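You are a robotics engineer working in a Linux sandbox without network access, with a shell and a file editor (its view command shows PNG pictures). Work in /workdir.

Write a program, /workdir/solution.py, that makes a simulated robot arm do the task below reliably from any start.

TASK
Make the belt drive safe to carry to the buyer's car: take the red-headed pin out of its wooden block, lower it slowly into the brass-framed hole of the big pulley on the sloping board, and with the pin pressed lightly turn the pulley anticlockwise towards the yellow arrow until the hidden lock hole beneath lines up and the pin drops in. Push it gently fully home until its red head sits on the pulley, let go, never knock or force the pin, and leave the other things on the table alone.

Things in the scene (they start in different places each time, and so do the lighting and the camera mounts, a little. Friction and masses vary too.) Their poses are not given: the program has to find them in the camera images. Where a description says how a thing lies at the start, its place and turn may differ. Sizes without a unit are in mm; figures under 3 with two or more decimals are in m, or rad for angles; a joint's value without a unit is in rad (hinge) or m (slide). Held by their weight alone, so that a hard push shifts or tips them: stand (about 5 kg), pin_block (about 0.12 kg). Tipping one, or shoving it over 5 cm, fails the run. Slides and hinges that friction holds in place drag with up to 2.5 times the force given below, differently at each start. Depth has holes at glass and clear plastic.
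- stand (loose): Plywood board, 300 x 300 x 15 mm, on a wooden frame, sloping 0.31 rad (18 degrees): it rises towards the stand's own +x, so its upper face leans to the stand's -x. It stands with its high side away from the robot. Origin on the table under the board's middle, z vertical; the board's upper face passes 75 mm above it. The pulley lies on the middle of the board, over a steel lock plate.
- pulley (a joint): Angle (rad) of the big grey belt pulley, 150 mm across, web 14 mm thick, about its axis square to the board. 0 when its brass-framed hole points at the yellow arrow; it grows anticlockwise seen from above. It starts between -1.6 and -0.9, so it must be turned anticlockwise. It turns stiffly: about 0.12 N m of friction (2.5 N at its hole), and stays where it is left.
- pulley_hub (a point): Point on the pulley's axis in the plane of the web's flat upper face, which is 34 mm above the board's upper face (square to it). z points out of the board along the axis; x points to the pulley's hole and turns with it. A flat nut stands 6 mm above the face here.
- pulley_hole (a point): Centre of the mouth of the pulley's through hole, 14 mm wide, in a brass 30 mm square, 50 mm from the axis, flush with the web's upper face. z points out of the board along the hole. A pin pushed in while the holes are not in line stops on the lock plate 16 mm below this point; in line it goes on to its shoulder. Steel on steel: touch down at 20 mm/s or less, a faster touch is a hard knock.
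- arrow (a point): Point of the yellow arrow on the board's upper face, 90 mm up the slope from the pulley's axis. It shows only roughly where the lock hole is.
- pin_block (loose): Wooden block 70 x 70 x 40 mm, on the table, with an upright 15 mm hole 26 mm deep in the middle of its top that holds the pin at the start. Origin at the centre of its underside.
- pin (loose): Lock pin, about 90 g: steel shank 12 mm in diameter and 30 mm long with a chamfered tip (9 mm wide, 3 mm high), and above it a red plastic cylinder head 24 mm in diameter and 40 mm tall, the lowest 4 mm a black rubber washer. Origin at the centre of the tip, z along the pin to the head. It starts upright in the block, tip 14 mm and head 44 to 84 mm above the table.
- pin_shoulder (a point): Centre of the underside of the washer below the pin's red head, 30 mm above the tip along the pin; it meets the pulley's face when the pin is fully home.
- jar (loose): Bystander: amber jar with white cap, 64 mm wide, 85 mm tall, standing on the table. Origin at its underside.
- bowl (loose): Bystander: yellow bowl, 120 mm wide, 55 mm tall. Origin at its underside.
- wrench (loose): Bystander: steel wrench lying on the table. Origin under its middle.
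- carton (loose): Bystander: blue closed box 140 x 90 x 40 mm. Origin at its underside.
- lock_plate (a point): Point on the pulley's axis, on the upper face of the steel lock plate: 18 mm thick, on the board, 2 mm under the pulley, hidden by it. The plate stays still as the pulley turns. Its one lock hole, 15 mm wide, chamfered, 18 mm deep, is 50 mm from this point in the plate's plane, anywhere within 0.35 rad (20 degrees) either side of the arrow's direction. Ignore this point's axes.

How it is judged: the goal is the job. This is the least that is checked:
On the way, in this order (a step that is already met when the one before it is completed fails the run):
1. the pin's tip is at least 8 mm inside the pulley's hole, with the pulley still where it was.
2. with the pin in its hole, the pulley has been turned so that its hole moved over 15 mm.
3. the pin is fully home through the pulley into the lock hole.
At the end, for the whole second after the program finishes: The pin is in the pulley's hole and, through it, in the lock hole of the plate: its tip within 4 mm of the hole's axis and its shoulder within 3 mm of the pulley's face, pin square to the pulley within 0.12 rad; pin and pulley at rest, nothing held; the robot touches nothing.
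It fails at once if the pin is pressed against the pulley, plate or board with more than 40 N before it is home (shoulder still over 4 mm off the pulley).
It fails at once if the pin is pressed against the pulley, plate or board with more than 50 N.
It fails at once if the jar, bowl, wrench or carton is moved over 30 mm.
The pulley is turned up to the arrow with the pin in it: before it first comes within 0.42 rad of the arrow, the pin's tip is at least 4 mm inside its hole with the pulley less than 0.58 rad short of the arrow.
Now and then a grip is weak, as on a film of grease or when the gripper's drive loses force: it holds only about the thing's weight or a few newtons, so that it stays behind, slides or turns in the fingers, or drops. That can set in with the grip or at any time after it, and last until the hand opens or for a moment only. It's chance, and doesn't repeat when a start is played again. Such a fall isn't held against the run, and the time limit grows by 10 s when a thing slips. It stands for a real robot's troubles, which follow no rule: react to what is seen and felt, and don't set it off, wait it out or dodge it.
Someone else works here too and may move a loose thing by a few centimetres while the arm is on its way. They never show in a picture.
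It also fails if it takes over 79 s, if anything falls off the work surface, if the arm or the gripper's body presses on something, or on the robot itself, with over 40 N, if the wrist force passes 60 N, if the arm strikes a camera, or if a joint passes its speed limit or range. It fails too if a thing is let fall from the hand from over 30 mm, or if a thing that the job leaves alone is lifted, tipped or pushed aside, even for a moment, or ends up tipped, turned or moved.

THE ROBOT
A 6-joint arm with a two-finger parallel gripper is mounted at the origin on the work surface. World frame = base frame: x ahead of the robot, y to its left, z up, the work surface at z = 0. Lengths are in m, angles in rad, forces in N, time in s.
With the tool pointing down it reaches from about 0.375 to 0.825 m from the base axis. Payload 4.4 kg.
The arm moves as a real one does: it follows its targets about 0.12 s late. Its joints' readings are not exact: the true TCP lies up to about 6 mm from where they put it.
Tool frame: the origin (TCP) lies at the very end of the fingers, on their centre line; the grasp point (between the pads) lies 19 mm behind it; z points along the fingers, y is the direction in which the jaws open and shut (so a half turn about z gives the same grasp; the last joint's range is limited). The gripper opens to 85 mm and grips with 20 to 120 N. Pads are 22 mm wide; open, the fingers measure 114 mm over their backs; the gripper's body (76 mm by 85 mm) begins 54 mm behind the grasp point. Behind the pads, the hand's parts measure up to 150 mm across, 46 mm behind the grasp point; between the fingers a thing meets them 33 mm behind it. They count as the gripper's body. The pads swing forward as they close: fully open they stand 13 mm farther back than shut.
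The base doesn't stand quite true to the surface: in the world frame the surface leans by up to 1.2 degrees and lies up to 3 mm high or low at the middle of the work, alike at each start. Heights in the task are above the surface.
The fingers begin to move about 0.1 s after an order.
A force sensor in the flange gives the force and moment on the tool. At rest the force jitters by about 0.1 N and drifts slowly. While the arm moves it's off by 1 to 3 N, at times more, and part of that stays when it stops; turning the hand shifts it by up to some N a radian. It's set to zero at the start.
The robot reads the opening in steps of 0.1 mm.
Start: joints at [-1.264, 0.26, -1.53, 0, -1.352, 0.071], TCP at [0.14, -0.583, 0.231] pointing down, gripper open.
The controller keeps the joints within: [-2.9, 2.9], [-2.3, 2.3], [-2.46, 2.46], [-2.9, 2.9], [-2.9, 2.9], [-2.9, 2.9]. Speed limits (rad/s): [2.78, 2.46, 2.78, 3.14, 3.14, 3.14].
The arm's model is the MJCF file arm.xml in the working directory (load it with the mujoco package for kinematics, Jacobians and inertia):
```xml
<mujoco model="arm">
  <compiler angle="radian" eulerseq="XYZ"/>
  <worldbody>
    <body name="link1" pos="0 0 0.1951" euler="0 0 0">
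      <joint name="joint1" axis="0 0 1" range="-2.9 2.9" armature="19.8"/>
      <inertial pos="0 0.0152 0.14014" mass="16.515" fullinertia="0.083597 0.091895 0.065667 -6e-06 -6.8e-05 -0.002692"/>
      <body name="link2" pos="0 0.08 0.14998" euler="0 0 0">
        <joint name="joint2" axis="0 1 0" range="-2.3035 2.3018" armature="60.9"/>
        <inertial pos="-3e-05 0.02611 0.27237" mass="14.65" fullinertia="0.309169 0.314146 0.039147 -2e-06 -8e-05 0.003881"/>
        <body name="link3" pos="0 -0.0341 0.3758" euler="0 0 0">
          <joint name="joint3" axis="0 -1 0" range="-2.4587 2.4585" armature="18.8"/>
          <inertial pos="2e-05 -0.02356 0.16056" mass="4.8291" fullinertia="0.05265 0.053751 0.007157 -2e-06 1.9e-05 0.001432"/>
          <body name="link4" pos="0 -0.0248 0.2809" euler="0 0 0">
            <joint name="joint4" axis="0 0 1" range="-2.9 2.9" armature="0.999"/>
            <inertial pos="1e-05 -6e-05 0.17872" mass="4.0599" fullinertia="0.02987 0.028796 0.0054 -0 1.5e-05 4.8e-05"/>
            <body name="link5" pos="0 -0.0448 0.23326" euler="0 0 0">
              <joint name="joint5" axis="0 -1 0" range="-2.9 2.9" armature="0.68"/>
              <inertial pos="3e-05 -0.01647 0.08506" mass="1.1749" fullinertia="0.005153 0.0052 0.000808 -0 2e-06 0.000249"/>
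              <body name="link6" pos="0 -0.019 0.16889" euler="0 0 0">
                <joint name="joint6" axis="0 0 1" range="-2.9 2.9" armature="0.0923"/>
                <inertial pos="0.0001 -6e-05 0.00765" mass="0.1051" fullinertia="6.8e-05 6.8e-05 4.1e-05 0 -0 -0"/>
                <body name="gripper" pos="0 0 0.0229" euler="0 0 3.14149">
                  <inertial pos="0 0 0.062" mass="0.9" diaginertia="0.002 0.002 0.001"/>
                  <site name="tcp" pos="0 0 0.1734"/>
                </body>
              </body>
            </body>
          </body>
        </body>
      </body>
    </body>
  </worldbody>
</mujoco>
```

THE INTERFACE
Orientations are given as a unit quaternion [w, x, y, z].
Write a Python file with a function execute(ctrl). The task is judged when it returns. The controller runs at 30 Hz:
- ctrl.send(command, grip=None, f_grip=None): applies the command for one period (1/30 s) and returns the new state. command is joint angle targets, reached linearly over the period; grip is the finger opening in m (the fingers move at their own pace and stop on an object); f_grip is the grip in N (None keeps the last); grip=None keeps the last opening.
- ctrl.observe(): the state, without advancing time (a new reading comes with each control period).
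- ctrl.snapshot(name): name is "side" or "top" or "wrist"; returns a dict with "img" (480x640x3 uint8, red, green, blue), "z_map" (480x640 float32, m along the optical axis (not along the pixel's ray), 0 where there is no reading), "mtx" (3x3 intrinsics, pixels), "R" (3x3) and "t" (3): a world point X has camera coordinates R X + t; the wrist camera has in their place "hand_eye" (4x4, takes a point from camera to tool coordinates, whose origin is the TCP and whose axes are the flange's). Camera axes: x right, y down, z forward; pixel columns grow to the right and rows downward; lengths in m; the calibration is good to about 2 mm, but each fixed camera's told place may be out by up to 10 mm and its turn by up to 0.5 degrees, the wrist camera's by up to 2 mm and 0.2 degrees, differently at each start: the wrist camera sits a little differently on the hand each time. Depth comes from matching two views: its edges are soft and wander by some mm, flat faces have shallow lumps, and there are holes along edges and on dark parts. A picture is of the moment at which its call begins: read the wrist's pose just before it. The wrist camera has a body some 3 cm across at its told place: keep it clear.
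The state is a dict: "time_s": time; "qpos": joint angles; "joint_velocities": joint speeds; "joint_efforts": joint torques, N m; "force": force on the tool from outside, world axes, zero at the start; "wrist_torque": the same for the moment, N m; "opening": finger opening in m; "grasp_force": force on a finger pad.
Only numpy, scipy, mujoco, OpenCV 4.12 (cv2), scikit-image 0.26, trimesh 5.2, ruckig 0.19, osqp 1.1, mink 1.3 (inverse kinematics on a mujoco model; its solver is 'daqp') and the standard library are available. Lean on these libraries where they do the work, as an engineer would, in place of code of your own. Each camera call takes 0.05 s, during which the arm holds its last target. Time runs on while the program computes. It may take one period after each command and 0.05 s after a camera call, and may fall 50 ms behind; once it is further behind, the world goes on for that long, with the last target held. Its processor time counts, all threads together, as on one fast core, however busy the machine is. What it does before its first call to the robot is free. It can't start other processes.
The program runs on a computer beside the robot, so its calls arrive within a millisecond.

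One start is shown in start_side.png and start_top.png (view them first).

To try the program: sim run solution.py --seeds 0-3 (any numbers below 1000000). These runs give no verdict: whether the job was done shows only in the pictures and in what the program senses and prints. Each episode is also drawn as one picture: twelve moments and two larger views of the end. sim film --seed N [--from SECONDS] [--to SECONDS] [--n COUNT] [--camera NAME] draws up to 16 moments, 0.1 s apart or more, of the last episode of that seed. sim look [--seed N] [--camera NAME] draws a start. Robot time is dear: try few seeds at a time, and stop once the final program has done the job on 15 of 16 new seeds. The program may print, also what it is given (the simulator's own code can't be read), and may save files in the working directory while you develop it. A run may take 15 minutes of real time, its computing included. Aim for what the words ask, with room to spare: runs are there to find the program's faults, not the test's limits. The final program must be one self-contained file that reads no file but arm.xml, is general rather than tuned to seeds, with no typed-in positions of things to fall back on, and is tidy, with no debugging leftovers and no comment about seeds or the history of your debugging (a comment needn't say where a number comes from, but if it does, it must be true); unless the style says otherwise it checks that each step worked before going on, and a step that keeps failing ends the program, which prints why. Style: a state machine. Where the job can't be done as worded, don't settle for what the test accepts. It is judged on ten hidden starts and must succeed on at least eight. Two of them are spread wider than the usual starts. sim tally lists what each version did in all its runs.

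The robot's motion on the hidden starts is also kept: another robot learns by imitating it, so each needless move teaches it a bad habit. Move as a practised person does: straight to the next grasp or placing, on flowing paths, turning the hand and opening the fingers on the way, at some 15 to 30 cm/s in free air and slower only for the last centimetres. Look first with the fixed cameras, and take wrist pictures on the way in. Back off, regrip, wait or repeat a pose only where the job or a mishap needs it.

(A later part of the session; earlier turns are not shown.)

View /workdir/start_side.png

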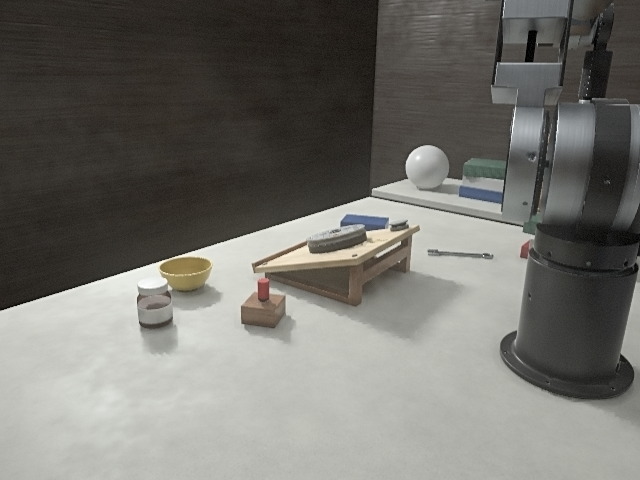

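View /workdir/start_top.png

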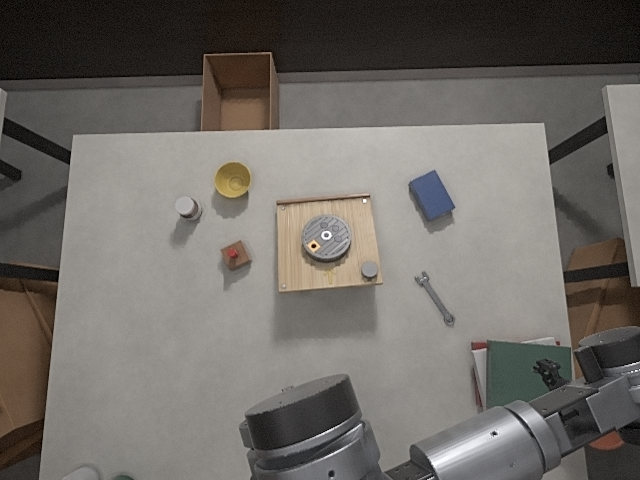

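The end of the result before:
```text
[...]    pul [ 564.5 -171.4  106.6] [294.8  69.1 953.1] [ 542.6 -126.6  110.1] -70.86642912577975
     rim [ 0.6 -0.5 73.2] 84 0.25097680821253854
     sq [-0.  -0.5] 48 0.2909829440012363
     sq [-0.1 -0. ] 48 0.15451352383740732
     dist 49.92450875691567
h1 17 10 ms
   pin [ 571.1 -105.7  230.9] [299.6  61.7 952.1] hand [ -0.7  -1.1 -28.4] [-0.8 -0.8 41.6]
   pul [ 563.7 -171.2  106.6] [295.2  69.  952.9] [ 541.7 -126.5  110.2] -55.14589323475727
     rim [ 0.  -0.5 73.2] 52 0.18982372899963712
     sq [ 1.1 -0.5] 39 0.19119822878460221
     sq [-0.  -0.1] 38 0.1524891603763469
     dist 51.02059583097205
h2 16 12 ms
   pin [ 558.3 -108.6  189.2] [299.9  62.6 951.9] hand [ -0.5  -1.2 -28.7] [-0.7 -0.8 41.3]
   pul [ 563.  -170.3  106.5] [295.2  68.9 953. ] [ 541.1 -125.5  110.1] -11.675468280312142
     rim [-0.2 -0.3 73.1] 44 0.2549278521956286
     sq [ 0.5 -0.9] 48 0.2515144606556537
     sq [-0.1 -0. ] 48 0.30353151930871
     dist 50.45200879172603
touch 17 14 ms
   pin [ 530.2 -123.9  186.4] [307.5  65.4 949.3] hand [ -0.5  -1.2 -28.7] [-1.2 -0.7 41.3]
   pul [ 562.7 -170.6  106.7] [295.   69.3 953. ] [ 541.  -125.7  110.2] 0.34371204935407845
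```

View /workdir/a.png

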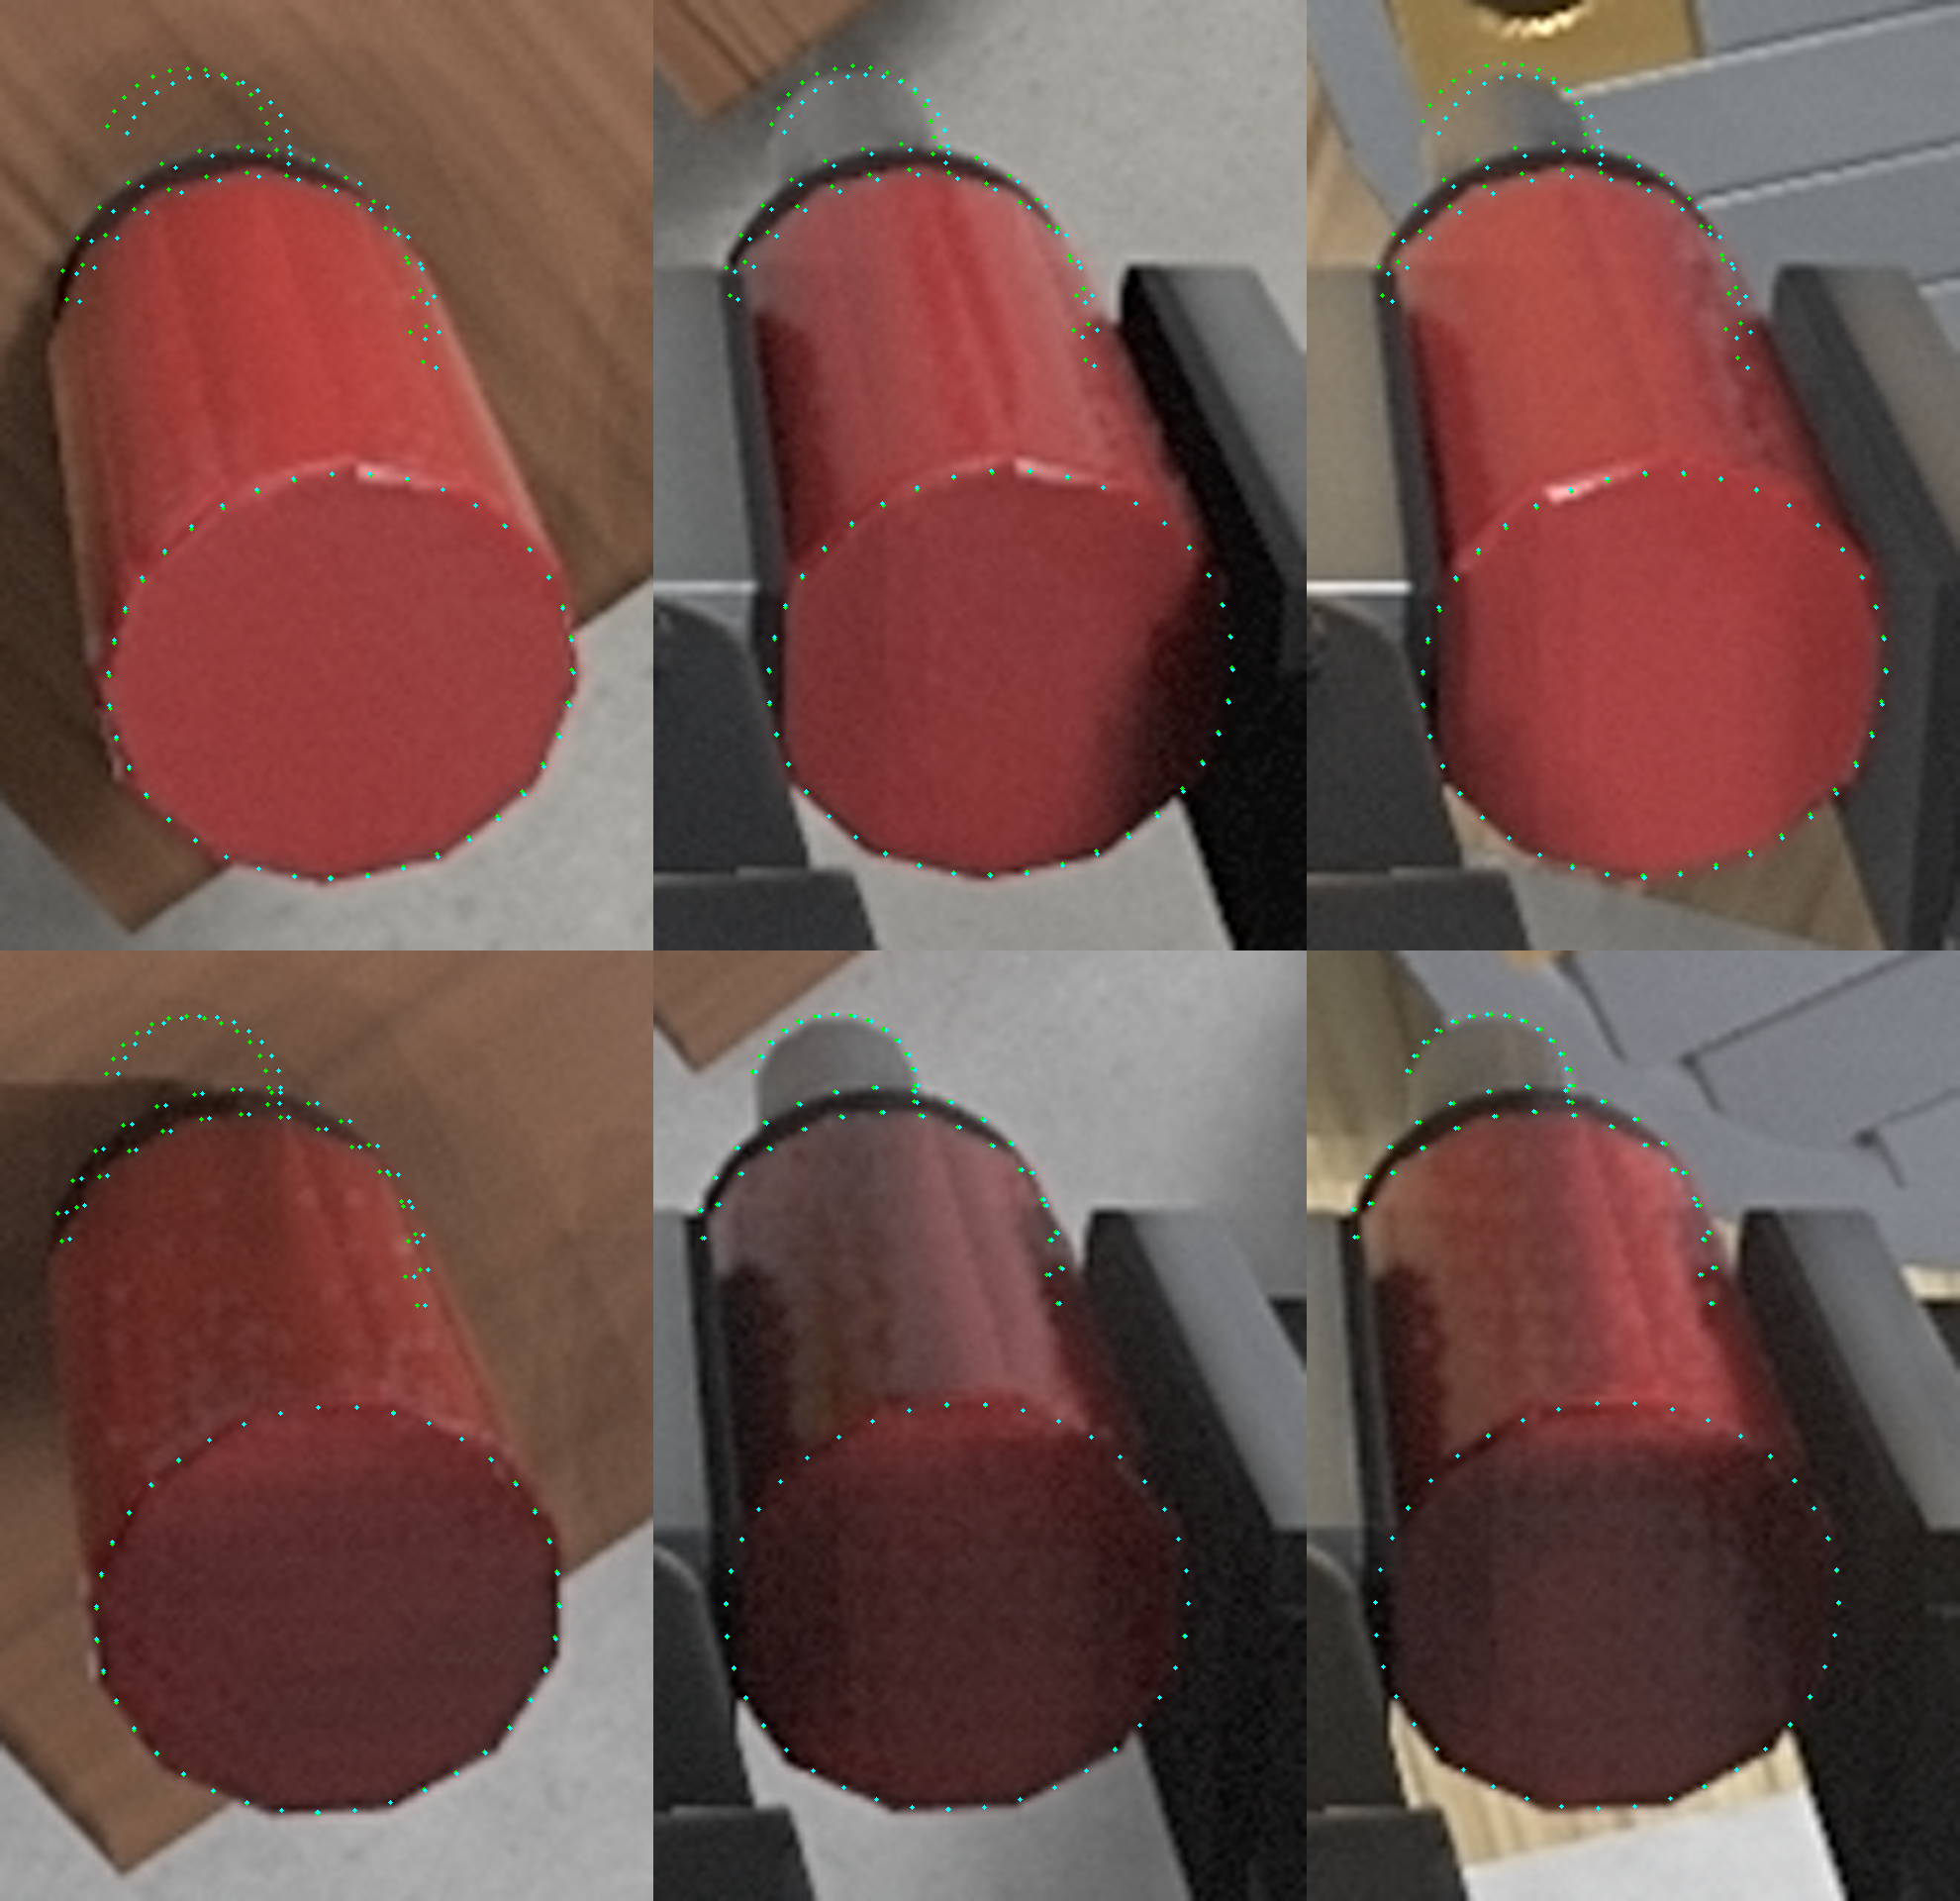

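```bash
cd /workdir; cat > p2.py <<'E'


def identify_pin(view, points):
    """The pin in any attitude: the guess whose head and shank best explain the depth picture."""
    def misfit(pin):
        shank = pin.tip + np.linspace(0.005, 0.025, 9)[:, None] * pin.axis
        behind = np.nan_to_num(view.beyond(shank[None])[0], nan=0.0)
        return np.minimum(np.abs(off_head(pin, points)), 0.003).mean() + 0.002 * (behind > 0.002).mean()

    axes = [UP, -UP, *ring(np.eye(3), np.arange(8) * np.pi / 4)]
    return min((fit_head_surface(view, points, guess_pin(view, points, axis)) for axis in axes), key=misfit)


# ---------------------------------------------------------------- moving

TRAVEL_SPEED = 0.28
TURN_RATE = 0.9
ACCELERATION = 0.45
JOINT_SPEED = 1.5
STRAIGHT = 0.04          # length of the straight run at either end of a path

# The joint servos, fitted to logged targets and torques.
SERVO_DELAY = 0.041
SERVO_LAG = 0.072
SERVO_KP = np.array([5400.0, 7500.0, 4850.0, 1560.0, 1400.0, 380.0])
SERVO_KD = np.array([380.0, 630.0, 266.0, 27.0, 30.0, 3.5])
JOINT_FRICTION = np.array([20.7, 35.8, 26.7, 6.5, 6.5, 0.7])


class Failure(Exception):
    """The job cannot go on."""


class Kinematics:
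    def __init__(self):
        self.model = mujoco.MjModel.from_xml_path("arm.xml")
        self.data = mujoco.MjData(self.model)
        self.limits = self.model.jnt_range[:, 1] - 0.05

    def pose(self, q):
        self.data.qpos[:] = q
        mujoco.mj_forward(self.model, self.data)
        return Pose(self.data.site_xpos[0].copy(), self.data.site_xmat[0].reshape(3, 3).copy())

    def gravity(self, q):
        self.pose(q)
        return self.data.qfrc_bias.copy()

    def jacobian(self, q):
        self.pose(q)
        jacobian = np.zeros((6, 6))
        mujoco.mj_jacSite(self.model, self.data, jacobian[:3], jacobian[3:], 0)
        return jacobian

    def solve(self, goal, q):
        """Joints near q that put the tool at `goal`, or None."""
        for _ in range(12):
            pose = self.pose(q)
            error = np.r_[goal.p - pose.p, rotvec(goal.R @ pose.R.T)]
            if np.abs(error).max() < 1e-6:
                return q if (np.abs(q) < self.limits).all() else None
            jacobian = self.jacobian(q)
            q = q + limited(np.linalg.solve(jacobian.T @ jacobian + 1e-6 * np.eye(6), jacobian.T @ error), 0.4)
        return None


class Path:
    """A timed tool path with rounded corners, whose goal can be corrected while it is followed.

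    It leaves along the vector `lift` and comes in from the offset `approach`.
    """

    def __init__(self, start, goal, lift=None, approach=None, start_speed=None, end_speed=0.0):
        self.start, self.planned, self.goal = start, goal, goal
        self.spin = rotvec(goal.R @ start.R.T)
        self.points = self.rounded(start.p, goal.p, lift, approach)
        self.arc = np.r_[0, np.cumsum(np.linalg.norm(np.diff(self.points, axis=0), axis=1))]
        self.length = self.arc[-1]
        self.free = (0 if lift is None else STRAIGHT, self.length - (0 if approach is None else STRAIGHT))
        self.schedule = self.timed(start_speed, end_speed, approach is not None)
        self.shaper, self.shift, self.shifted = Ruckig(6, DT), InputParameter(6), OutputParameter(6)
        self.shift.max_velocity = [0.15] * 3 + [0.6] * 3
        self.shift.max_acceleration = [0.4] * 3 + [1.5] * 3
        self.shift.max_jerk = [2.0] * 3 + [6.0] * 3

    @staticmethod
    def rounded(start, goal, lift, approach):
        first = start if lift is None else start + lift
        last = goal if approach is None else goal + approach
        cut = limited((last - first) / 2, 0.14)
        u = np.linspace(0, 1, 60)[:, None]

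        def bend(a, corner, b):
            return (1 - u) ** 2 * a + 2 * u * (1 - u) * corner + u ** 2 * b

        parts = [start]
        if lift is not None:
            parts.append(bend(start + limited(lift, STRAIGHT), first, first + cut))
        if approach is not None:
            parts.append(bend(last - cut, last, goal + limited(approach, STRAIGHT)))
        points = np.vstack([*parts, goal])
        arc = np.r_[0, np.cumsum(np.linalg.norm(np.diff(points, axis=0), axis=1))]
        return np.column_stack([np.interp(np.linspace(0, arc[-1], 300), arc, x) for x in points.T])

    def progress(self, s):
        return smoothstep((s - self.free[0]) / (self.free[1] - self.free[0]))

    def timed(self, start_speed, end_speed, ease_in):
        """Distance along the path at each control period."""
        steps = np.diff(self.arc)
        heading = gaussian_filter1d(unit(np.gradient(self.points, axis=0)), 3, axis=0)
        curvature = np.linalg.norm(np.gradient(heading, self.arc, axis=0), axis=1)
        turning = np.linalg.norm(self.spin) * np.abs(np.gradient(self.progress(self.arc), self.arc))
        speed = np.minimum(np.sqrt(ACCELERATION / (curvature + 1e-6)), TURN_RATE / (turning + 1e-6))
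        speed = np.minimum(speed, TRAVEL_SPEED)
        if start_speed:
            speed[self.arc < 0.025] = start_speed
        if ease_in:
            speed = np.minimum(speed, 0.02 + 2.5 * (self.length - self.arc))
        speed[0], speed[-1] = 0.0, end_speed
        for i, step in enumerate(steps):
            speed[i + 1] = min(speed[i + 1], np.sqrt(speed[i] ** 2 + 2 * ACCELERATION * step))
        for i, step in reversed(list(enumerate(steps))):
            speed[i] = min(speed[i], np.sqrt(speed[i + 1] ** 2 + 2 * ACCELERATION * step))
        times = np.r_[0, np.cumsum(2 * steps / (speed[1:] + speed[:-1]))]
        ticks = np.arange(-2 * DT, times[-1] + 4 * DT, DT)
        distance = np.interp(ticks, times, self.arc) + end_speed * np.maximum(ticks - times[-1], 0)
        distance = uniform_filter1d(distance, 5, mode="nearest")
        return np.r_[distance[distance < self.length - 1e-6], self.length]

    def distance(self, tick):
        return np.interp(tick, np.arange(len(self.schedule)), self.schedule)

    def advance(self, tick):
        """The pose for this period, and whether it is the last."""
        self.shift.target_position = [*(self.goal.p - self.planned.p), *rotvec(self.goal.R @ self.planned.R.T)]
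        corrected = self.shaper.update(self.shift, self.shifted) != Result.Working
        self.shifted.pass_to_input(self.shift)
        shift, s = np.array(self.shifted.new_position), self.distance(tick)
        point = np.array([np.interp(s, self.arc, x) for x in self.points.T])
        pose = Pose(point + shift[:3], turn(shift[3:]) @ turn(self.progress(s) * self.spin) @ self.start.R)
        return pose, corrected and s >= self.length


class Arm:
    def __init__(self, ctrl):
        self.ctrl = ctrl
        self.kinematics = Kinematics()
        self.state = ctrl.observe()
        self.q = np.array(self.state["qpos"])
        self.stride = np.zeros(6)
        self.opening = None
        self.forces = deque(maxlen=8)
        self.sent = deque([(self.time, self.q)], maxlen=8)
        self.reference = self.q.copy()   # the target as the servos have it by now
        self.integral = np.zeros(6)      # torque held by the servos' integrators
        self.leaning = np.zeros(6)       # share of each joint's friction to be overcome
        self.offset = np.zeros(6)        # what is added to the targets to that end

    @property
    def time(self):
        return self.state["time_s"]

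    @property
    def pose(self):
        return self.kinematics.pose(self.state["qpos"])

    @property
    def target(self):
        return self.kinematics.pose(self.q)

    def look(self, camera="wrist"):
        hand = self.kinematics.pose(self.ctrl.observe()["qpos"])
        return View(self.ctrl.snapshot(camera), hand)

    def send(self, q):
        self.stride, self.q = q - self.q, q
        before = self.time
        self.state = self.ctrl.send(q + self.offset, self.opening, GRIP_FORCE)
        self.sent.extend([(self.time - DT + 1e-6, self.sent[-1][1]), (self.time, q + self.offset)])
        self.forces.append(self.state["force"])
        self.track_servos(before)

    def track_servos(self, since):
        """Follow the servos' lagging target, and infer their integrators from the joint torques."""
        times, targets = zip(*self.sent)
        step = (self.time - since) / 16
        moments = since + step * (np.arange(16) + 0.5) - SERVO_DELAY
        for target in np.column_stack([np.interp(moments, times, x) for x in np.transpose(targets)]):
            change = (target - self.reference) * (1 - np.exp(-step / SERVO_LAG))
            self.reference += change
        q = self.state["qpos"]
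        integral = (self.state["joint_efforts"] - self.kinematics.gravity(q) - SERVO_KP * (self.reference - q)
                    - SERVO_KD * (change / step - self.state["joint_velocities"]))
        self.integral += 0.6 * (integral - self.integral)

    def joints_for(self, pose):
        q = self.kinematics.solve(pose, self.q)
        if q is None:
            self.brake()
            raise Failure("the way leads out of the arm's reach")
        return q

    def step(self, pose):
        """One period of free motion, or more if a joint would be too fast."""
        start, end = self.q, self.joints_for(pose)
        periods = int(np.abs(end - start).max() / (JOINT_SPEED * DT)) + 1
        for period in range(periods):
            self.offset *= 0.85
            self.send(start + (end - start) * (period + 1) / periods)
        self.leaning = np.clip(self.integral / JOINT_FRICTION, -1, 1)

    def creep(self, pose):
        """One period of fine motion.

        Friction lets a joint ignore several millimetres of reversed target, so each target
        leads by as much as it takes to overcome the friction in the way the joint has to go.
        """
        q = self.joints_for(pose)
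        wanted = (q - self.q) / TUNE['d'] + (q - self.state["qpos"]) / TUNE['e']
        self.leaning = np.clip(self.leaning + np.clip(wanted, -1, 1), -1, 1)
        self.offset = (TUNE['c'] * self.leaning * JOINT_FRICTION - self.integral) / SERVO_KP
        self.send(q)

    def hold(self):
        self.send(self.q)

    def brake(self):
        stride = self.stride
        periods = int(np.abs(stride).max() / (2.0 * DT ** 2)) + 2
        for share in np.linspace(1, 0, periods + 1)[1:]:
            self.send(np.clip(self.q + share * stride, -self.kinematics.limits, self.kinematics.limits))

    def follow(self, path, looks):
        """Follow a path, yielding a wrist picture at each of the given distances along it."""
        looks = sorted(s for s in looks if s > 0)
        tick, owed, arrived = 0.0, 0.0, False
        while not arrived:
            due = bool(looks) and path.distance(tick + 1) >= looks[0]
            lead = PICTURE_TIME / DT / 2 if due else 0.0   # the steps around a picture make up its pause
            tick, owed = tick + 1 + owed + lead, lead
            pose, arrived = path.advance(tick)
            self.step(pose)
            if due:
                looks = [s for s in looks if s > path.distance(tick) + 0.005]
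            yield self.look() if due else None

    def move(self, goal, **shape):
        for _ in self.follow(Path(self.target, goal, **shape), []):
            pass

    def work_fingers(self, opening):
        """Order an opening and wait until the fingers have come to rest."""
        self.opening = opening
        readings = []
        while len(readings) < 7 or (np.ptp(readings[-3:]) > 0.0003 and len(readings) < 45):
            self.hold()
            readings.append(self.state["opening"])

    def route(self, goal, q):
        """The joints at `goal` if the direct way from q keeps clear of limits and singularities."""
        start = self.kinematics.pose(q)
        spin = rotvec(goal.R @ start.R.T)
        for u in np.linspace(0.125, 1, 8):
            q = self.kinematics.solve(Pose(start.p + u * (goal.p - start.p), turn(u * spin) @ start.R), q)
            if q is None or abs(q[4]) < 0.3 or abs(q[2]) < 0.3:
                return None
        return q
E
cat > p3.py <<'E'


# ---------------------------------------------------------------- the job

TUNE = dict(d=0.00015, e=0.002, c=0.97, kn=0.0004, kl=0.0005)
GRIP_FORCE = 70.0
OPENING = 0.048
BITE = 0.014             # how far the fingertips reach past the middle of the red head
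HOVER = 0.014            # height of the tip over the hole at which the slow descent begins
LOWERING_SPEED = 0.013
TOUCH_SPEED = 0.003
PRESS = 6.0
HOME_PRESS = 9.0


class Guide:
    """Steers the held pin's tip in the pulley's polar coordinates, giving way to side forces."""

    def __init__(self, arm, pulley, held):
        self.arm, self.pulley, self.held = arm, pulley, held
        self.axes = frame(pulley.normal, UP)
        self.aim = held.moved(arm.target).tip
        self.zero = np.mean(arm.forces, axis=0)
        self.sense()

    def sense(self):
        self.tip = self.held.moved(self.arm.pose).tip
        self.depth, self.angle = self.pulley.depth(self.tip), self.pulley.angle(self.tip)
        self.outward, self.forward = ring(self.axes, self.angle + np.array([0, np.pi / 2]))
        force = self.arm.state["force"] - self.zero
        self.press, self.side, self.drag = force @ self.pulley.normal, force @ self.outward, -force @ self.forward

    @staticmethod
    def give(force):
        return np.clip(TUNE['kl'] * (force - np.clip(force, -1.2, 1.2)), -0.006, 0.006)

    def pressing(self, force):
        """The downward speed that brings the press to `force`."""
        return max(TUNE['kn'] * (force - self.press), -0.008)

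    def lowering(self, floor, force):
        """The downward speed towards a floor expected at the given depth."""
        free = np.clip(3.0 * (floor - 0.001 - self.depth), TOUCH_SPEED, LOWERING_SPEED)
        return max(free * np.clip((force - self.press) / (force - 1.5), 0, 1), 0) + min(self.pressing(force), 0)

    def step(self, down, forward=None, drift=0.0):
        """Move for one period at these speeds. With no forward speed the pin gives way there too."""
        pulley, hand = self.pulley, self.arm.target.R
        forward = self.give(-self.drag) if forward is None else forward
        self.aim = pulley.hub + turn(pulley.normal * forward * DT / HOLE_RADIUS) @ (self.aim - pulley.hub)
        self.aim += DT * (self.give(self.side) * self.outward - down * pulley.normal + drift)
        tilt = swing(hand @ self.held.axis, pulley.normal)
        hand = turn(DT * limited(2.0 * (tilt - limited(tilt, 0.015)), 0.08)) @ hand
        self.arm.creep(Pose(self.aim - hand @ self.held.tip, hand))
        self.sense()


class Job:
    """The state machine. Each state is a method that does a step, checks it and returns the next state."""

    TRIES = 5

    def __init__(self, ctrl):
        self.arm = Arm(ctrl)
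        self.table = None    # a point on it and its normal
        self.scene = None    # points of everything on it
        self.pulley = None
        self.pin = None      # in the world, while it is not held
        self.held = None     # the pin in tool coordinates
        self.grasp = None    # orientation of the hand for taking it
        self.bite = BITE
        self.guide = None
        self.trouble = ""

    def run(self):
        state, visits = self.survey, Counter()
        try:
            while state:
                visits[state] += 1
                if visits[state] > self.TRIES:
                    raise Failure(f"tried {self.TRIES} times; last of all {self.trouble}")
                print(f"{self.arm.time:5.1f} s  {state.__name__}")
                state = state()
            print("Done: the pin is home and the pulley is locked.")
        except Failure as failure:
            print(f"Stopped in '{state.__name__}': {failure}.")

    def mishap(self, trouble, state):
        print(f"{self.arm.time:5.1f} s    {trouble}")
        self.trouble = trouble
        return state

    # -- states

    def survey(self):
        """Find the pulley and the pin with the fixed cameras."""
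        top = self.arm.look("top")
        self.table = find_table(top)
        self.pulley = find_pulley(top, self.table)
        if self.pulley is None:
            return self.mishap("the pulley and its hole were not seen", self.survey)
        self.pin = self.standing_pin(top) or self.standing_pin(self.arm.look("side"))
        if self.pin is None:
            return self.mishap("the pin was not seen", self.survey)
        self.grasp = frame(-self.table[1], self.pulley.hole)
        return self.reach

    def reach(self):
        """Bring the open fingers round the head, correcting the aim by wrist pictures on the way."""
        self.arm.opening = OPENING
        path = Path(self.arm.target, self.grasp_pose(), approach=-0.13 * self.grasp[:, 2])
        for view in self.arm.follow(path, path.length - np.array([0.19, 0.10, 0.055])):
            if view and (pin := measure_pin(view, self.pin, 0.09)):
                moved = np.linalg.norm(pin.head - self.pin.head)
                self.pin = pin
                path.goal = self.grasp_pose()
        return self.grip

    def grip(self):
        """Make sure that the head is between the fingers, and close them."""
        pin = measure_pin(self.arm.look(), self.pin, 0.05)
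        if pin is None:
            return self.mishap("the pin was not between the fingers", self.search)
        self.pin = pin
        if np.linalg.norm(self.grasp_pose().p - self.arm.target.p) > 0.003:
            self.arm.move(self.grasp_pose())
        self.arm.work_fingers(0.0)
        self.held = self.pin.moved(self.arm.pose.inverse())
        if self.slip(self.arm.look()) is None:
            return self.mishap("the fingers missed the pin", self.search)
        if self.arm.state["grasp_force"] < GRIP_FORCE / 3:
            return self.mishap("the grip was weak", self.regrip)
        return self.insert if self.in_pulley(self.pin) else self.carry

    def regrip(self):
        """Let go of the pin where it stands in a hole, to take it afresh."""
        self.pin, self.grasp = self.held.moved(self.arm.pose), self.arm.target.R
        self.arm.work_fingers(OPENING)
        return self.grip

    def carry(self):
        """Draw the pin out and bring it over the hole, watching both the pin and the pulley."""
        start, goal = self.arm.target, self.hover_pose()
        approach = 0.07 * self.pulley.normal
        lift = max(goal.p[2] + 0.055 - start.p[2], 0.06) * self.table[1]
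        path = Path(start, goal, lift, approach, start_speed=0.07, end_speed=LOWERING_SPEED)
        sightings = 0
        for view in self.arm.follow(path, [0.016, *(path.length - np.array([0.14, 0.06, 0.02]))]):
            slip = self.slip(view)
            if slip is None:
                self.arm.brake()
                return self.mishap("the pin was lost from the hand", self.search)
            if view is None:
                continue
            if slip > 0.003 and np.linalg.norm(view.hand.p - start.p) < 0.025:
                self.arm.brake()
                self.slip(self.arm.look())
                rise = (self.held.moved(self.arm.target).head - self.pin.head) @ self.table[1]
                if rise > 0.002:
                    self.arm.move(Pose(self.arm.target.p - (rise - 0.001) * self.table[1], start.R))
                return self.mishap("the pin slipped as it was lifted", self.regrip)
            if pulley := measure_pulley(view, self.pulley):
                self.pulley, sightings = pulley, sightings + 1
            path.goal = self.hover_pose()
        if not sightings:
            raise Failure("the wrist camera did not find the pulley's hole")
        return self.insert

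    def insert(self):
        """Lower the pin through the pulley until it rests on the lock plate."""
        earlier, self.guide = self.guide, Guide(self.arm, self.pulley, self.held)
        guide, normal = self.guide, self.pulley.normal
        inside = guide.depth > 0
        if inside and earlier:
            guide.zero = earlier.zero
        checked, blocked = inside, 0
        for _ in range(round(8 / DT)):
            if not checked and guide.depth > -0.010:
                view, checked = self.arm.look(), True
                if self.slip(view) is None:
                    return self.mishap("the pin was lost from the hand", self.search)
                self.pulley = measure_pulley(view, self.pulley) or self.pulley
                guide.pulley, guide.held = self.pulley, self.held
            if guide.depth < -0.004 and abs(guide.press) < 2:
                guide.zero = np.mean(self.arm.forces, axis=0)
            miss = across(self.pulley.hole - guide.aim, normal) * (guide.depth < 0)
            guide.step(guide.lowering(PLATE_DEPTH, PRESS), drift=limited(6.0 * miss, 0.02))
            blocked = blocked + 1 if guide.press > PRESS / 2 else 0
            if blocked >= 2 and guide.depth > PLATE_DEPTH - 0.002:
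                return self.turn_pulley
            if blocked > 30 or guide.depth > PLATE_DEPTH + 0.003:
                break
        raise Failure(f"insert {guide.depth} {guide.press}")

    def turn_pulley(self):
        """Lead the pin anticlockwise, lightly pressed on the plate, until it sinks into the lock hole."""
        guide = self.guide
        floor, speed = guide.depth, 0.0
        for _ in range(round(20 / DT)):
            wanted = np.interp(guide.angle, [-LOCK_RANGE - 0.3, -LOCK_RANGE - 0.08], [0.022, 0.011])
            sunk = guide.depth - floor
            if guide.angle > -LOCK_RANGE - 0.15:
                wanted *= np.interp(guide.press, [1.0, 3.0], [np.interp(sunk, [0.0003, 0.001], [0.6, 0.1]), 1.0])
                wanted = min(wanted, np.interp(sunk, [0.0005, 0.0012], [0.022, 0.003]))
            wanted *= np.interp(guide.drag, [14, 22], [1, 0])
            speed += np.clip(wanted - speed, -0.08 * DT, 0.03 * DT)
            guide.step(guide.pressing(PRESS) + 0.002 * (sunk > 0.0008 and guide.press < 2), speed)
            if guide.press > PRESS / 2 and sunk < 0.0008:
                floor += 0.1 * sunk
            if sunk > 0.003:
                slip = self.slip(self.arm.look())
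                if slip is None or slip > 0.0015:
                    return self.mishap("the pin slipped in the fingers", self.regrip)
                return self.seat
            if guide.angle > LOCK_RANGE + 0.15:
                break
        raise Failure("the pin found no lock hole")

    def seat(self):
        """Push the pin down the lock hole until its shoulder sits on the pulley."""
        guide, firm = self.guide, 0
        for _ in range(round(7 / DT)):
            guide.step(guide.lowering(SHANK_LENGTH, HOME_PRESS))
            firm = firm + 1 if guide.press > 0.7 * HOME_PRESS and guide.depth > SHANK_LENGTH - 0.0015 else 0
            if firm >= 4 or guide.depth > SHANK_LENGTH + 0.003:
                break
        self.slip(self.arm.look())
        if not self.is_home(self.held.moved(self.arm.pose)):
            return self.mishap("the pin stopped short of home", self.regrip)
        return self.release

    def release(self):
        """Let go, draw the hand back, and see that the pin has stayed home."""
        self.pin = self.held.moved(self.arm.pose)
        self.arm.work_fingers(OPENING)
        hand = self.arm.target
        self.grasp = hand.R
        self.arm.move(Pose(hand.p - 0.07 * hand.R[:, 2], hand.R))
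        pin = measure_pin(self.arm.look(), self.pin, 0.05)
        if pin is None or not self.is_home(pin):
            return self.mishap("the pin was not seen home after letting go", self.search)
        print(f"The tip is {1000 * self.pulley.depth(pin.tip):.1f} mm deep, "
              f"{self.pulley.angle(pin.tip):+.2f} rad from the arrow.")
        return None

    def search(self):
        raise Failure("lost")

    # -- what the states share

    def standing_pin(self, view):
        origin, up = self.table
        for points in find_heads(view):
            middle = np.median(points, axis=0)
            if 0.05 < (middle - origin) @ up < 0.1 and 0.3 < np.linalg.norm(middle[:2]) < 0.9:
                return guess_pin(view, points, up)
        return None

    def grasp_pose(self):
        return Pose(self.pin.head + self.bite * self.grasp[:, 2], self.grasp)

    def hover_pose(self):
        hand = turn(swing(self.grasp @ self.held.axis, self.pulley.normal)) @ self.grasp
        return Pose(self.pulley.hole + HOVER * self.pulley.normal - hand @ self.held.tip, hand)

    def slip(self, view):
        """Measure the held pin afresh. Returns how far it has moved in the hand, None if it is gone."""
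        if not 0.018 < self.arm.state["opening"] < 0.028:
            return None
        if view is None:
            return 0.0
        pin = measure_pin(view, self.held.moved(view.hand), 0.05)
        if pin is None:
            return None
        before, self.held = self.held, pin.moved(view.hand.inverse())
        return np.linalg.norm(self.held.head - before.head)

    def in_pulley(self, pin):
        return (0.006 < self.pulley.depth(pin.tip) < SHANK_LENGTH + 0.004 and pin.axis @ self.pulley.normal > 0.9
                and abs(np.linalg.norm(self.pulley.spoke(pin.tip)) - HOLE_RADIUS) < 0.008)

    def is_home(self, pin):
        return self.in_pulley(pin) and self.pulley.depth(pin.tip) > SHANK_LENGTH - 0.002


def execute(ctrl):
    cv2.setNumThreads(1)
    Job(ctrl).run()
E
cat > mock.py <<'E'
import os;os.environ['OMP_NUM_THREADS']=os.environ['OPENBLAS_NUM_THREADS']='1'
import numpy as np,mujoco,sys,io,contextlib
import solution as S
from solution import *
np.set_printoptions(precision=1,suppress=True,linewidth=190)
class Mock:
    def __init__(s,seed):
        r=s.rng=np.random.default_rng(seed);s.k=Kinematics()
        n=turn(UP*r.uniform(-.4,.4))@np.array([np.sin(.31),0,np.cos(.31)]);hub=np.array([r.uniform(.52,.66),r.uniform(-.23,-.05),.107]);s.ax=frame(n,UP)
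        s.th=r.uniform(-1.6,-.9);s.th0=s.th;s.P=Pulley(hub,n,hub+.05*ring(s.ax,s.th));s.lock=r.uniform(-.35,.35);s.mu=r.uniform(.2,.6);s.fp=r.uniform(2.5,6)
        e=r.normal(0,.0005,3);s.est=Pulley(hub+e+across(r.normal(0,.0006,3),n),unit(n+r.normal(0,.005,3)),s.P.hole+e)
        s.held=Pin(np.array([0,0,-.032]),-UP);R=frame(-n,s.P.hole);s.R=R
        s.q=s.k.solve(Pose(s.P.hole+n*.125+[0,.12,0],R),np.array([0,.3,-1.5,0,-1.5,0.]));s.v=np.zeros(6);s.I=np.zeros(6);s.r=s.q.copy();s.u=s.q.copy()
        s.buf=deque([s.q.copy()]*20);s.t=0;s.F=np.zeros(3);s.T=s.k.gravity(s.q);s.rest=np.zeros(6);s.ft={};s.log=[]
        s.kp=SERVO_KP*r.uniform(.95,1.05,6);s.fr=JOINT_FRICTION*r.uniform(.98,1.03,6);s.thr=r.choice([.1,3]);s.J=np.zeros((3,6));s.M=np.zeros((6,6))
    def observe(s):return dict(time_s=s.t,qpos=s.q.copy(),joint_velocities=s.v+s.rng.normal(0,.001,6),joint_efforts=s.T.copy(),force=s.F+s.rng.normal(0,.25,3),opening=.022,grasp_force=70)
    def con(s,key,pen,N,k,v,h):
        if pen<=0:s.ft[key]=0*N;return 0*N
        f=k*pen;s.ft[key]=limited(across(s.ft.get(key,0*N)-2e4*v*h,N),s.mu*f);return f*N+s.ft[key]
    def run(s,u,n):
        h=1/480;m,d=s.k.model,s.k.data;N=s.P.normal
        for i in range(n):
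            s.buf.append(s.u+(u-s.u)*(i+1)/n);rd=(s.buf.popleft()-s.r)/.072;s.r+=rd*h
            tip=s.held.moved(s.k.pose(s.q)).tip;mujoco.mj_jac(m,d,s.J,None,tip,7);v=s.J@s.v
            if i==0:
                for j in range(6):mujoco.mj_mulM(m,d,s.M[j],np.eye(6)[j])
            dep=s.P.depth(tip);F=np.zeros(3)
            for key,a,z,c,ch in(('p',s.th,dep,.001,0),('l',s.lock,dep-.016,.0015,.001)):
                if z<=0:continue
                o=s.P.spoke(tip)-.05*ring(s.ax,a);ro=np.linalg.norm(o);o/=ro
                f=0*N
                if ro-(c+.0015+ch)>z*.3:f=s.con(key,z,N,5e4,v,h)
                elif z<ch:f=s.con(key,(ro-(c+.0015+ch-z))*.7,unit(N-o),3e4,v,h)
                elif z<.003+ch:f=s.con(key,(ro-(c+.0015-(z-ch)/2))*.9,unit(N-2*o),2e4,v,h)
                else:f=s.con(key,ro-c,-o,2e4,v,h)
                if key=='p':
                    ft=-f@ring(s.ax,s.th+np.pi/2);s.th+=.5*(ft-np.clip(ft,-s.fp,s.fp))/2e4/.05
                F+=f
            F+=s.con('s',dep-.03,N,3e4,v,h);s.F+=(F-s.F)*.2
            if np.linalg.norm(s.F)<s.thr:s.I=np.clip(s.I+4*s.kp*(s.r-s.q)*h,-1.35*s.fr,1.35*s.fr)
            tau=s.kp*(s.r-s.q)+SERVO_KD*(rd-s.v)+s.I;s.T=tau+d.qfrc_bias
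            b=s.M@s.v+h*(tau+s.J.T@F-np.array([20,35,28,1.5,2,.2])*s.v);s.rest=np.where(abs(s.v)<5e-4,s.rest+h,0)
            fr=h*s.fr*(1+.22*np.minimum(s.rest/.7,1))
            for _ in range(3):
                for j in range(6):
                    x=b[j]-s.M[j]@s.v+s.M[j,j]*s.v[j];s.v[j]=(x-min(max(x,-fr[j]),fr[j]))/s.M[j,j]
            s.q=s.q+h*s.v;s.t+=h
        a=s.P.angle(tip)
        s.u=u;s.log.append((s.t,dep*1e3,(a-s.lock)*50,np.linalg.norm(s.P.spoke(tip))*1e3-50,s.F@N,s.F@ring(s.ax,a),s.F@ring(s.ax,a+1.57),-v@N*1e3,(s.th-s.th0)*50))
    def send(s,u,*a):s.run(u,16);return s.observe()
def one(a):
    seed,tune=a;getattr(S,'TUNE',{}).update(tune);c=Mock(seed);j=Job(c);j.pulley=c.est;j.held=c.held;j.grasp=j.carriage=c.R
    j.arm.look=lambda:c.run(c.u,24);j.slip=lambda v=None:0.;S.measure_pulley=lambda *a:None
    j.arm.move(j.hover_pose(),approach=.07*c.est.normal,end_speed=.013);n0=len(c.log);st=j.insert;ok=1;T=[]
    try:
        while st!=j.release:
            st=st();T.append(len(c.log))
            if st in(j.regrip,j.search) or len(T)>8:ok=0;break
    except Failure as e:ok=0
    L=np.array(c.log);tr=L[T[0]:T[1]] if len(T)>1 else L;tr=tr[tr[:,2]<-5]
    return [ok,c.t-L[n0,0],np.linalg.norm(L[:,4:7],axis=1).max(),tr[:,4].std(),100*(tr[:,4]<1).mean(),abs(L[:,5]).max(),L[L[:,1]>-2,7].max(),abs(L[L[:,1]<10,8]).max()],L[n0:]
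if __name__=='__main__':
    from multiprocessing import Pool
    base=dict(getattr(S,'TUNE',{}))
    with Pool(4) as p:
        for t in eval(sys.argv[1]):
            R=np.array([r[0] for r in p.map(one,[(i,{**base,**t}) for i in range(12)])]);print(t,'ok',R[:,0].sum(),'[time peak std %off side vdown moved] mean',R[:,1:].mean(0),'max',R[:,1:].max(0))
E
cat p1.py p2.py p3.py > solution.py; time python3 mock.py "[{},dict(c=0),dict(c=.9),dict(d=.0005),dict(e=1),dict(e=.0007),dict(kn=.00025),dict(kl=.00025)]"
```

```text
{} ok 9.0 [time peak std %off side vdown moved] mean [13.7 24.5  2.6 16.4  5.2 19.7  0. ] max [23.1 35.6  4.4 62.6 10.2 25.1  0. ]
{'c': 0} ok 5.0 [time peak std %off side vdown moved] mean [17.7 36.1  6.  32.4 12.2 14.4  0.3] max [24.1 45.9  9.  55.6 20.  19.5  0.9]
{'c': 0.9} ok 9.0 [time peak std %off side vdown moved] mean [14.  24.2  2.7 19.1  5.8 19.4  0. ] max [23.4 34.7  4.2 63.2 11.9 24.6  0. ]
{'d': 0.0005} ok 8.0 [time peak std %off side vdown moved] mean [13.1 27.   3.2 22.5  5.8 20.8  0. ] max [23.  37.3  5.1 62.6 12.1 26.9  0. ]
{'e': 1} ok 8.0 [time peak std %off side vdown moved] mean [15.6 20.7  2.2 18.4  4.2 17.2  0. ] max [24.9 31.   3.6 62.6  9.4 27.8  0. ]
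{'e': 0.0007} ok 7.0 [time peak std %off side vdown moved] mean [15.6 24.6  2.9 27.2  5.9 19.8  0. ] max [23.6 36.9  3.8 62.6 11.1 25.5  0. ]
{'kn': 0.00025} ok 7.0 [time peak std %off side vdown moved] mean [14.7 25.   2.8 24.1  5.  19.   0. ] max [23.  36.2  4.6 62.6 10.  25.1  0. ]
{'kl': 0.00025} ok 9.0 [time peak std %off side vdown moved] mean [13.6 23.1  2.6 16.7  5.3 19.7  0. ] max [23.1 35.2  4.5 63.3  9.9 26.2  0. ]

real	0m37.011s
user	2m4.858s
sys	0m0.345s
```

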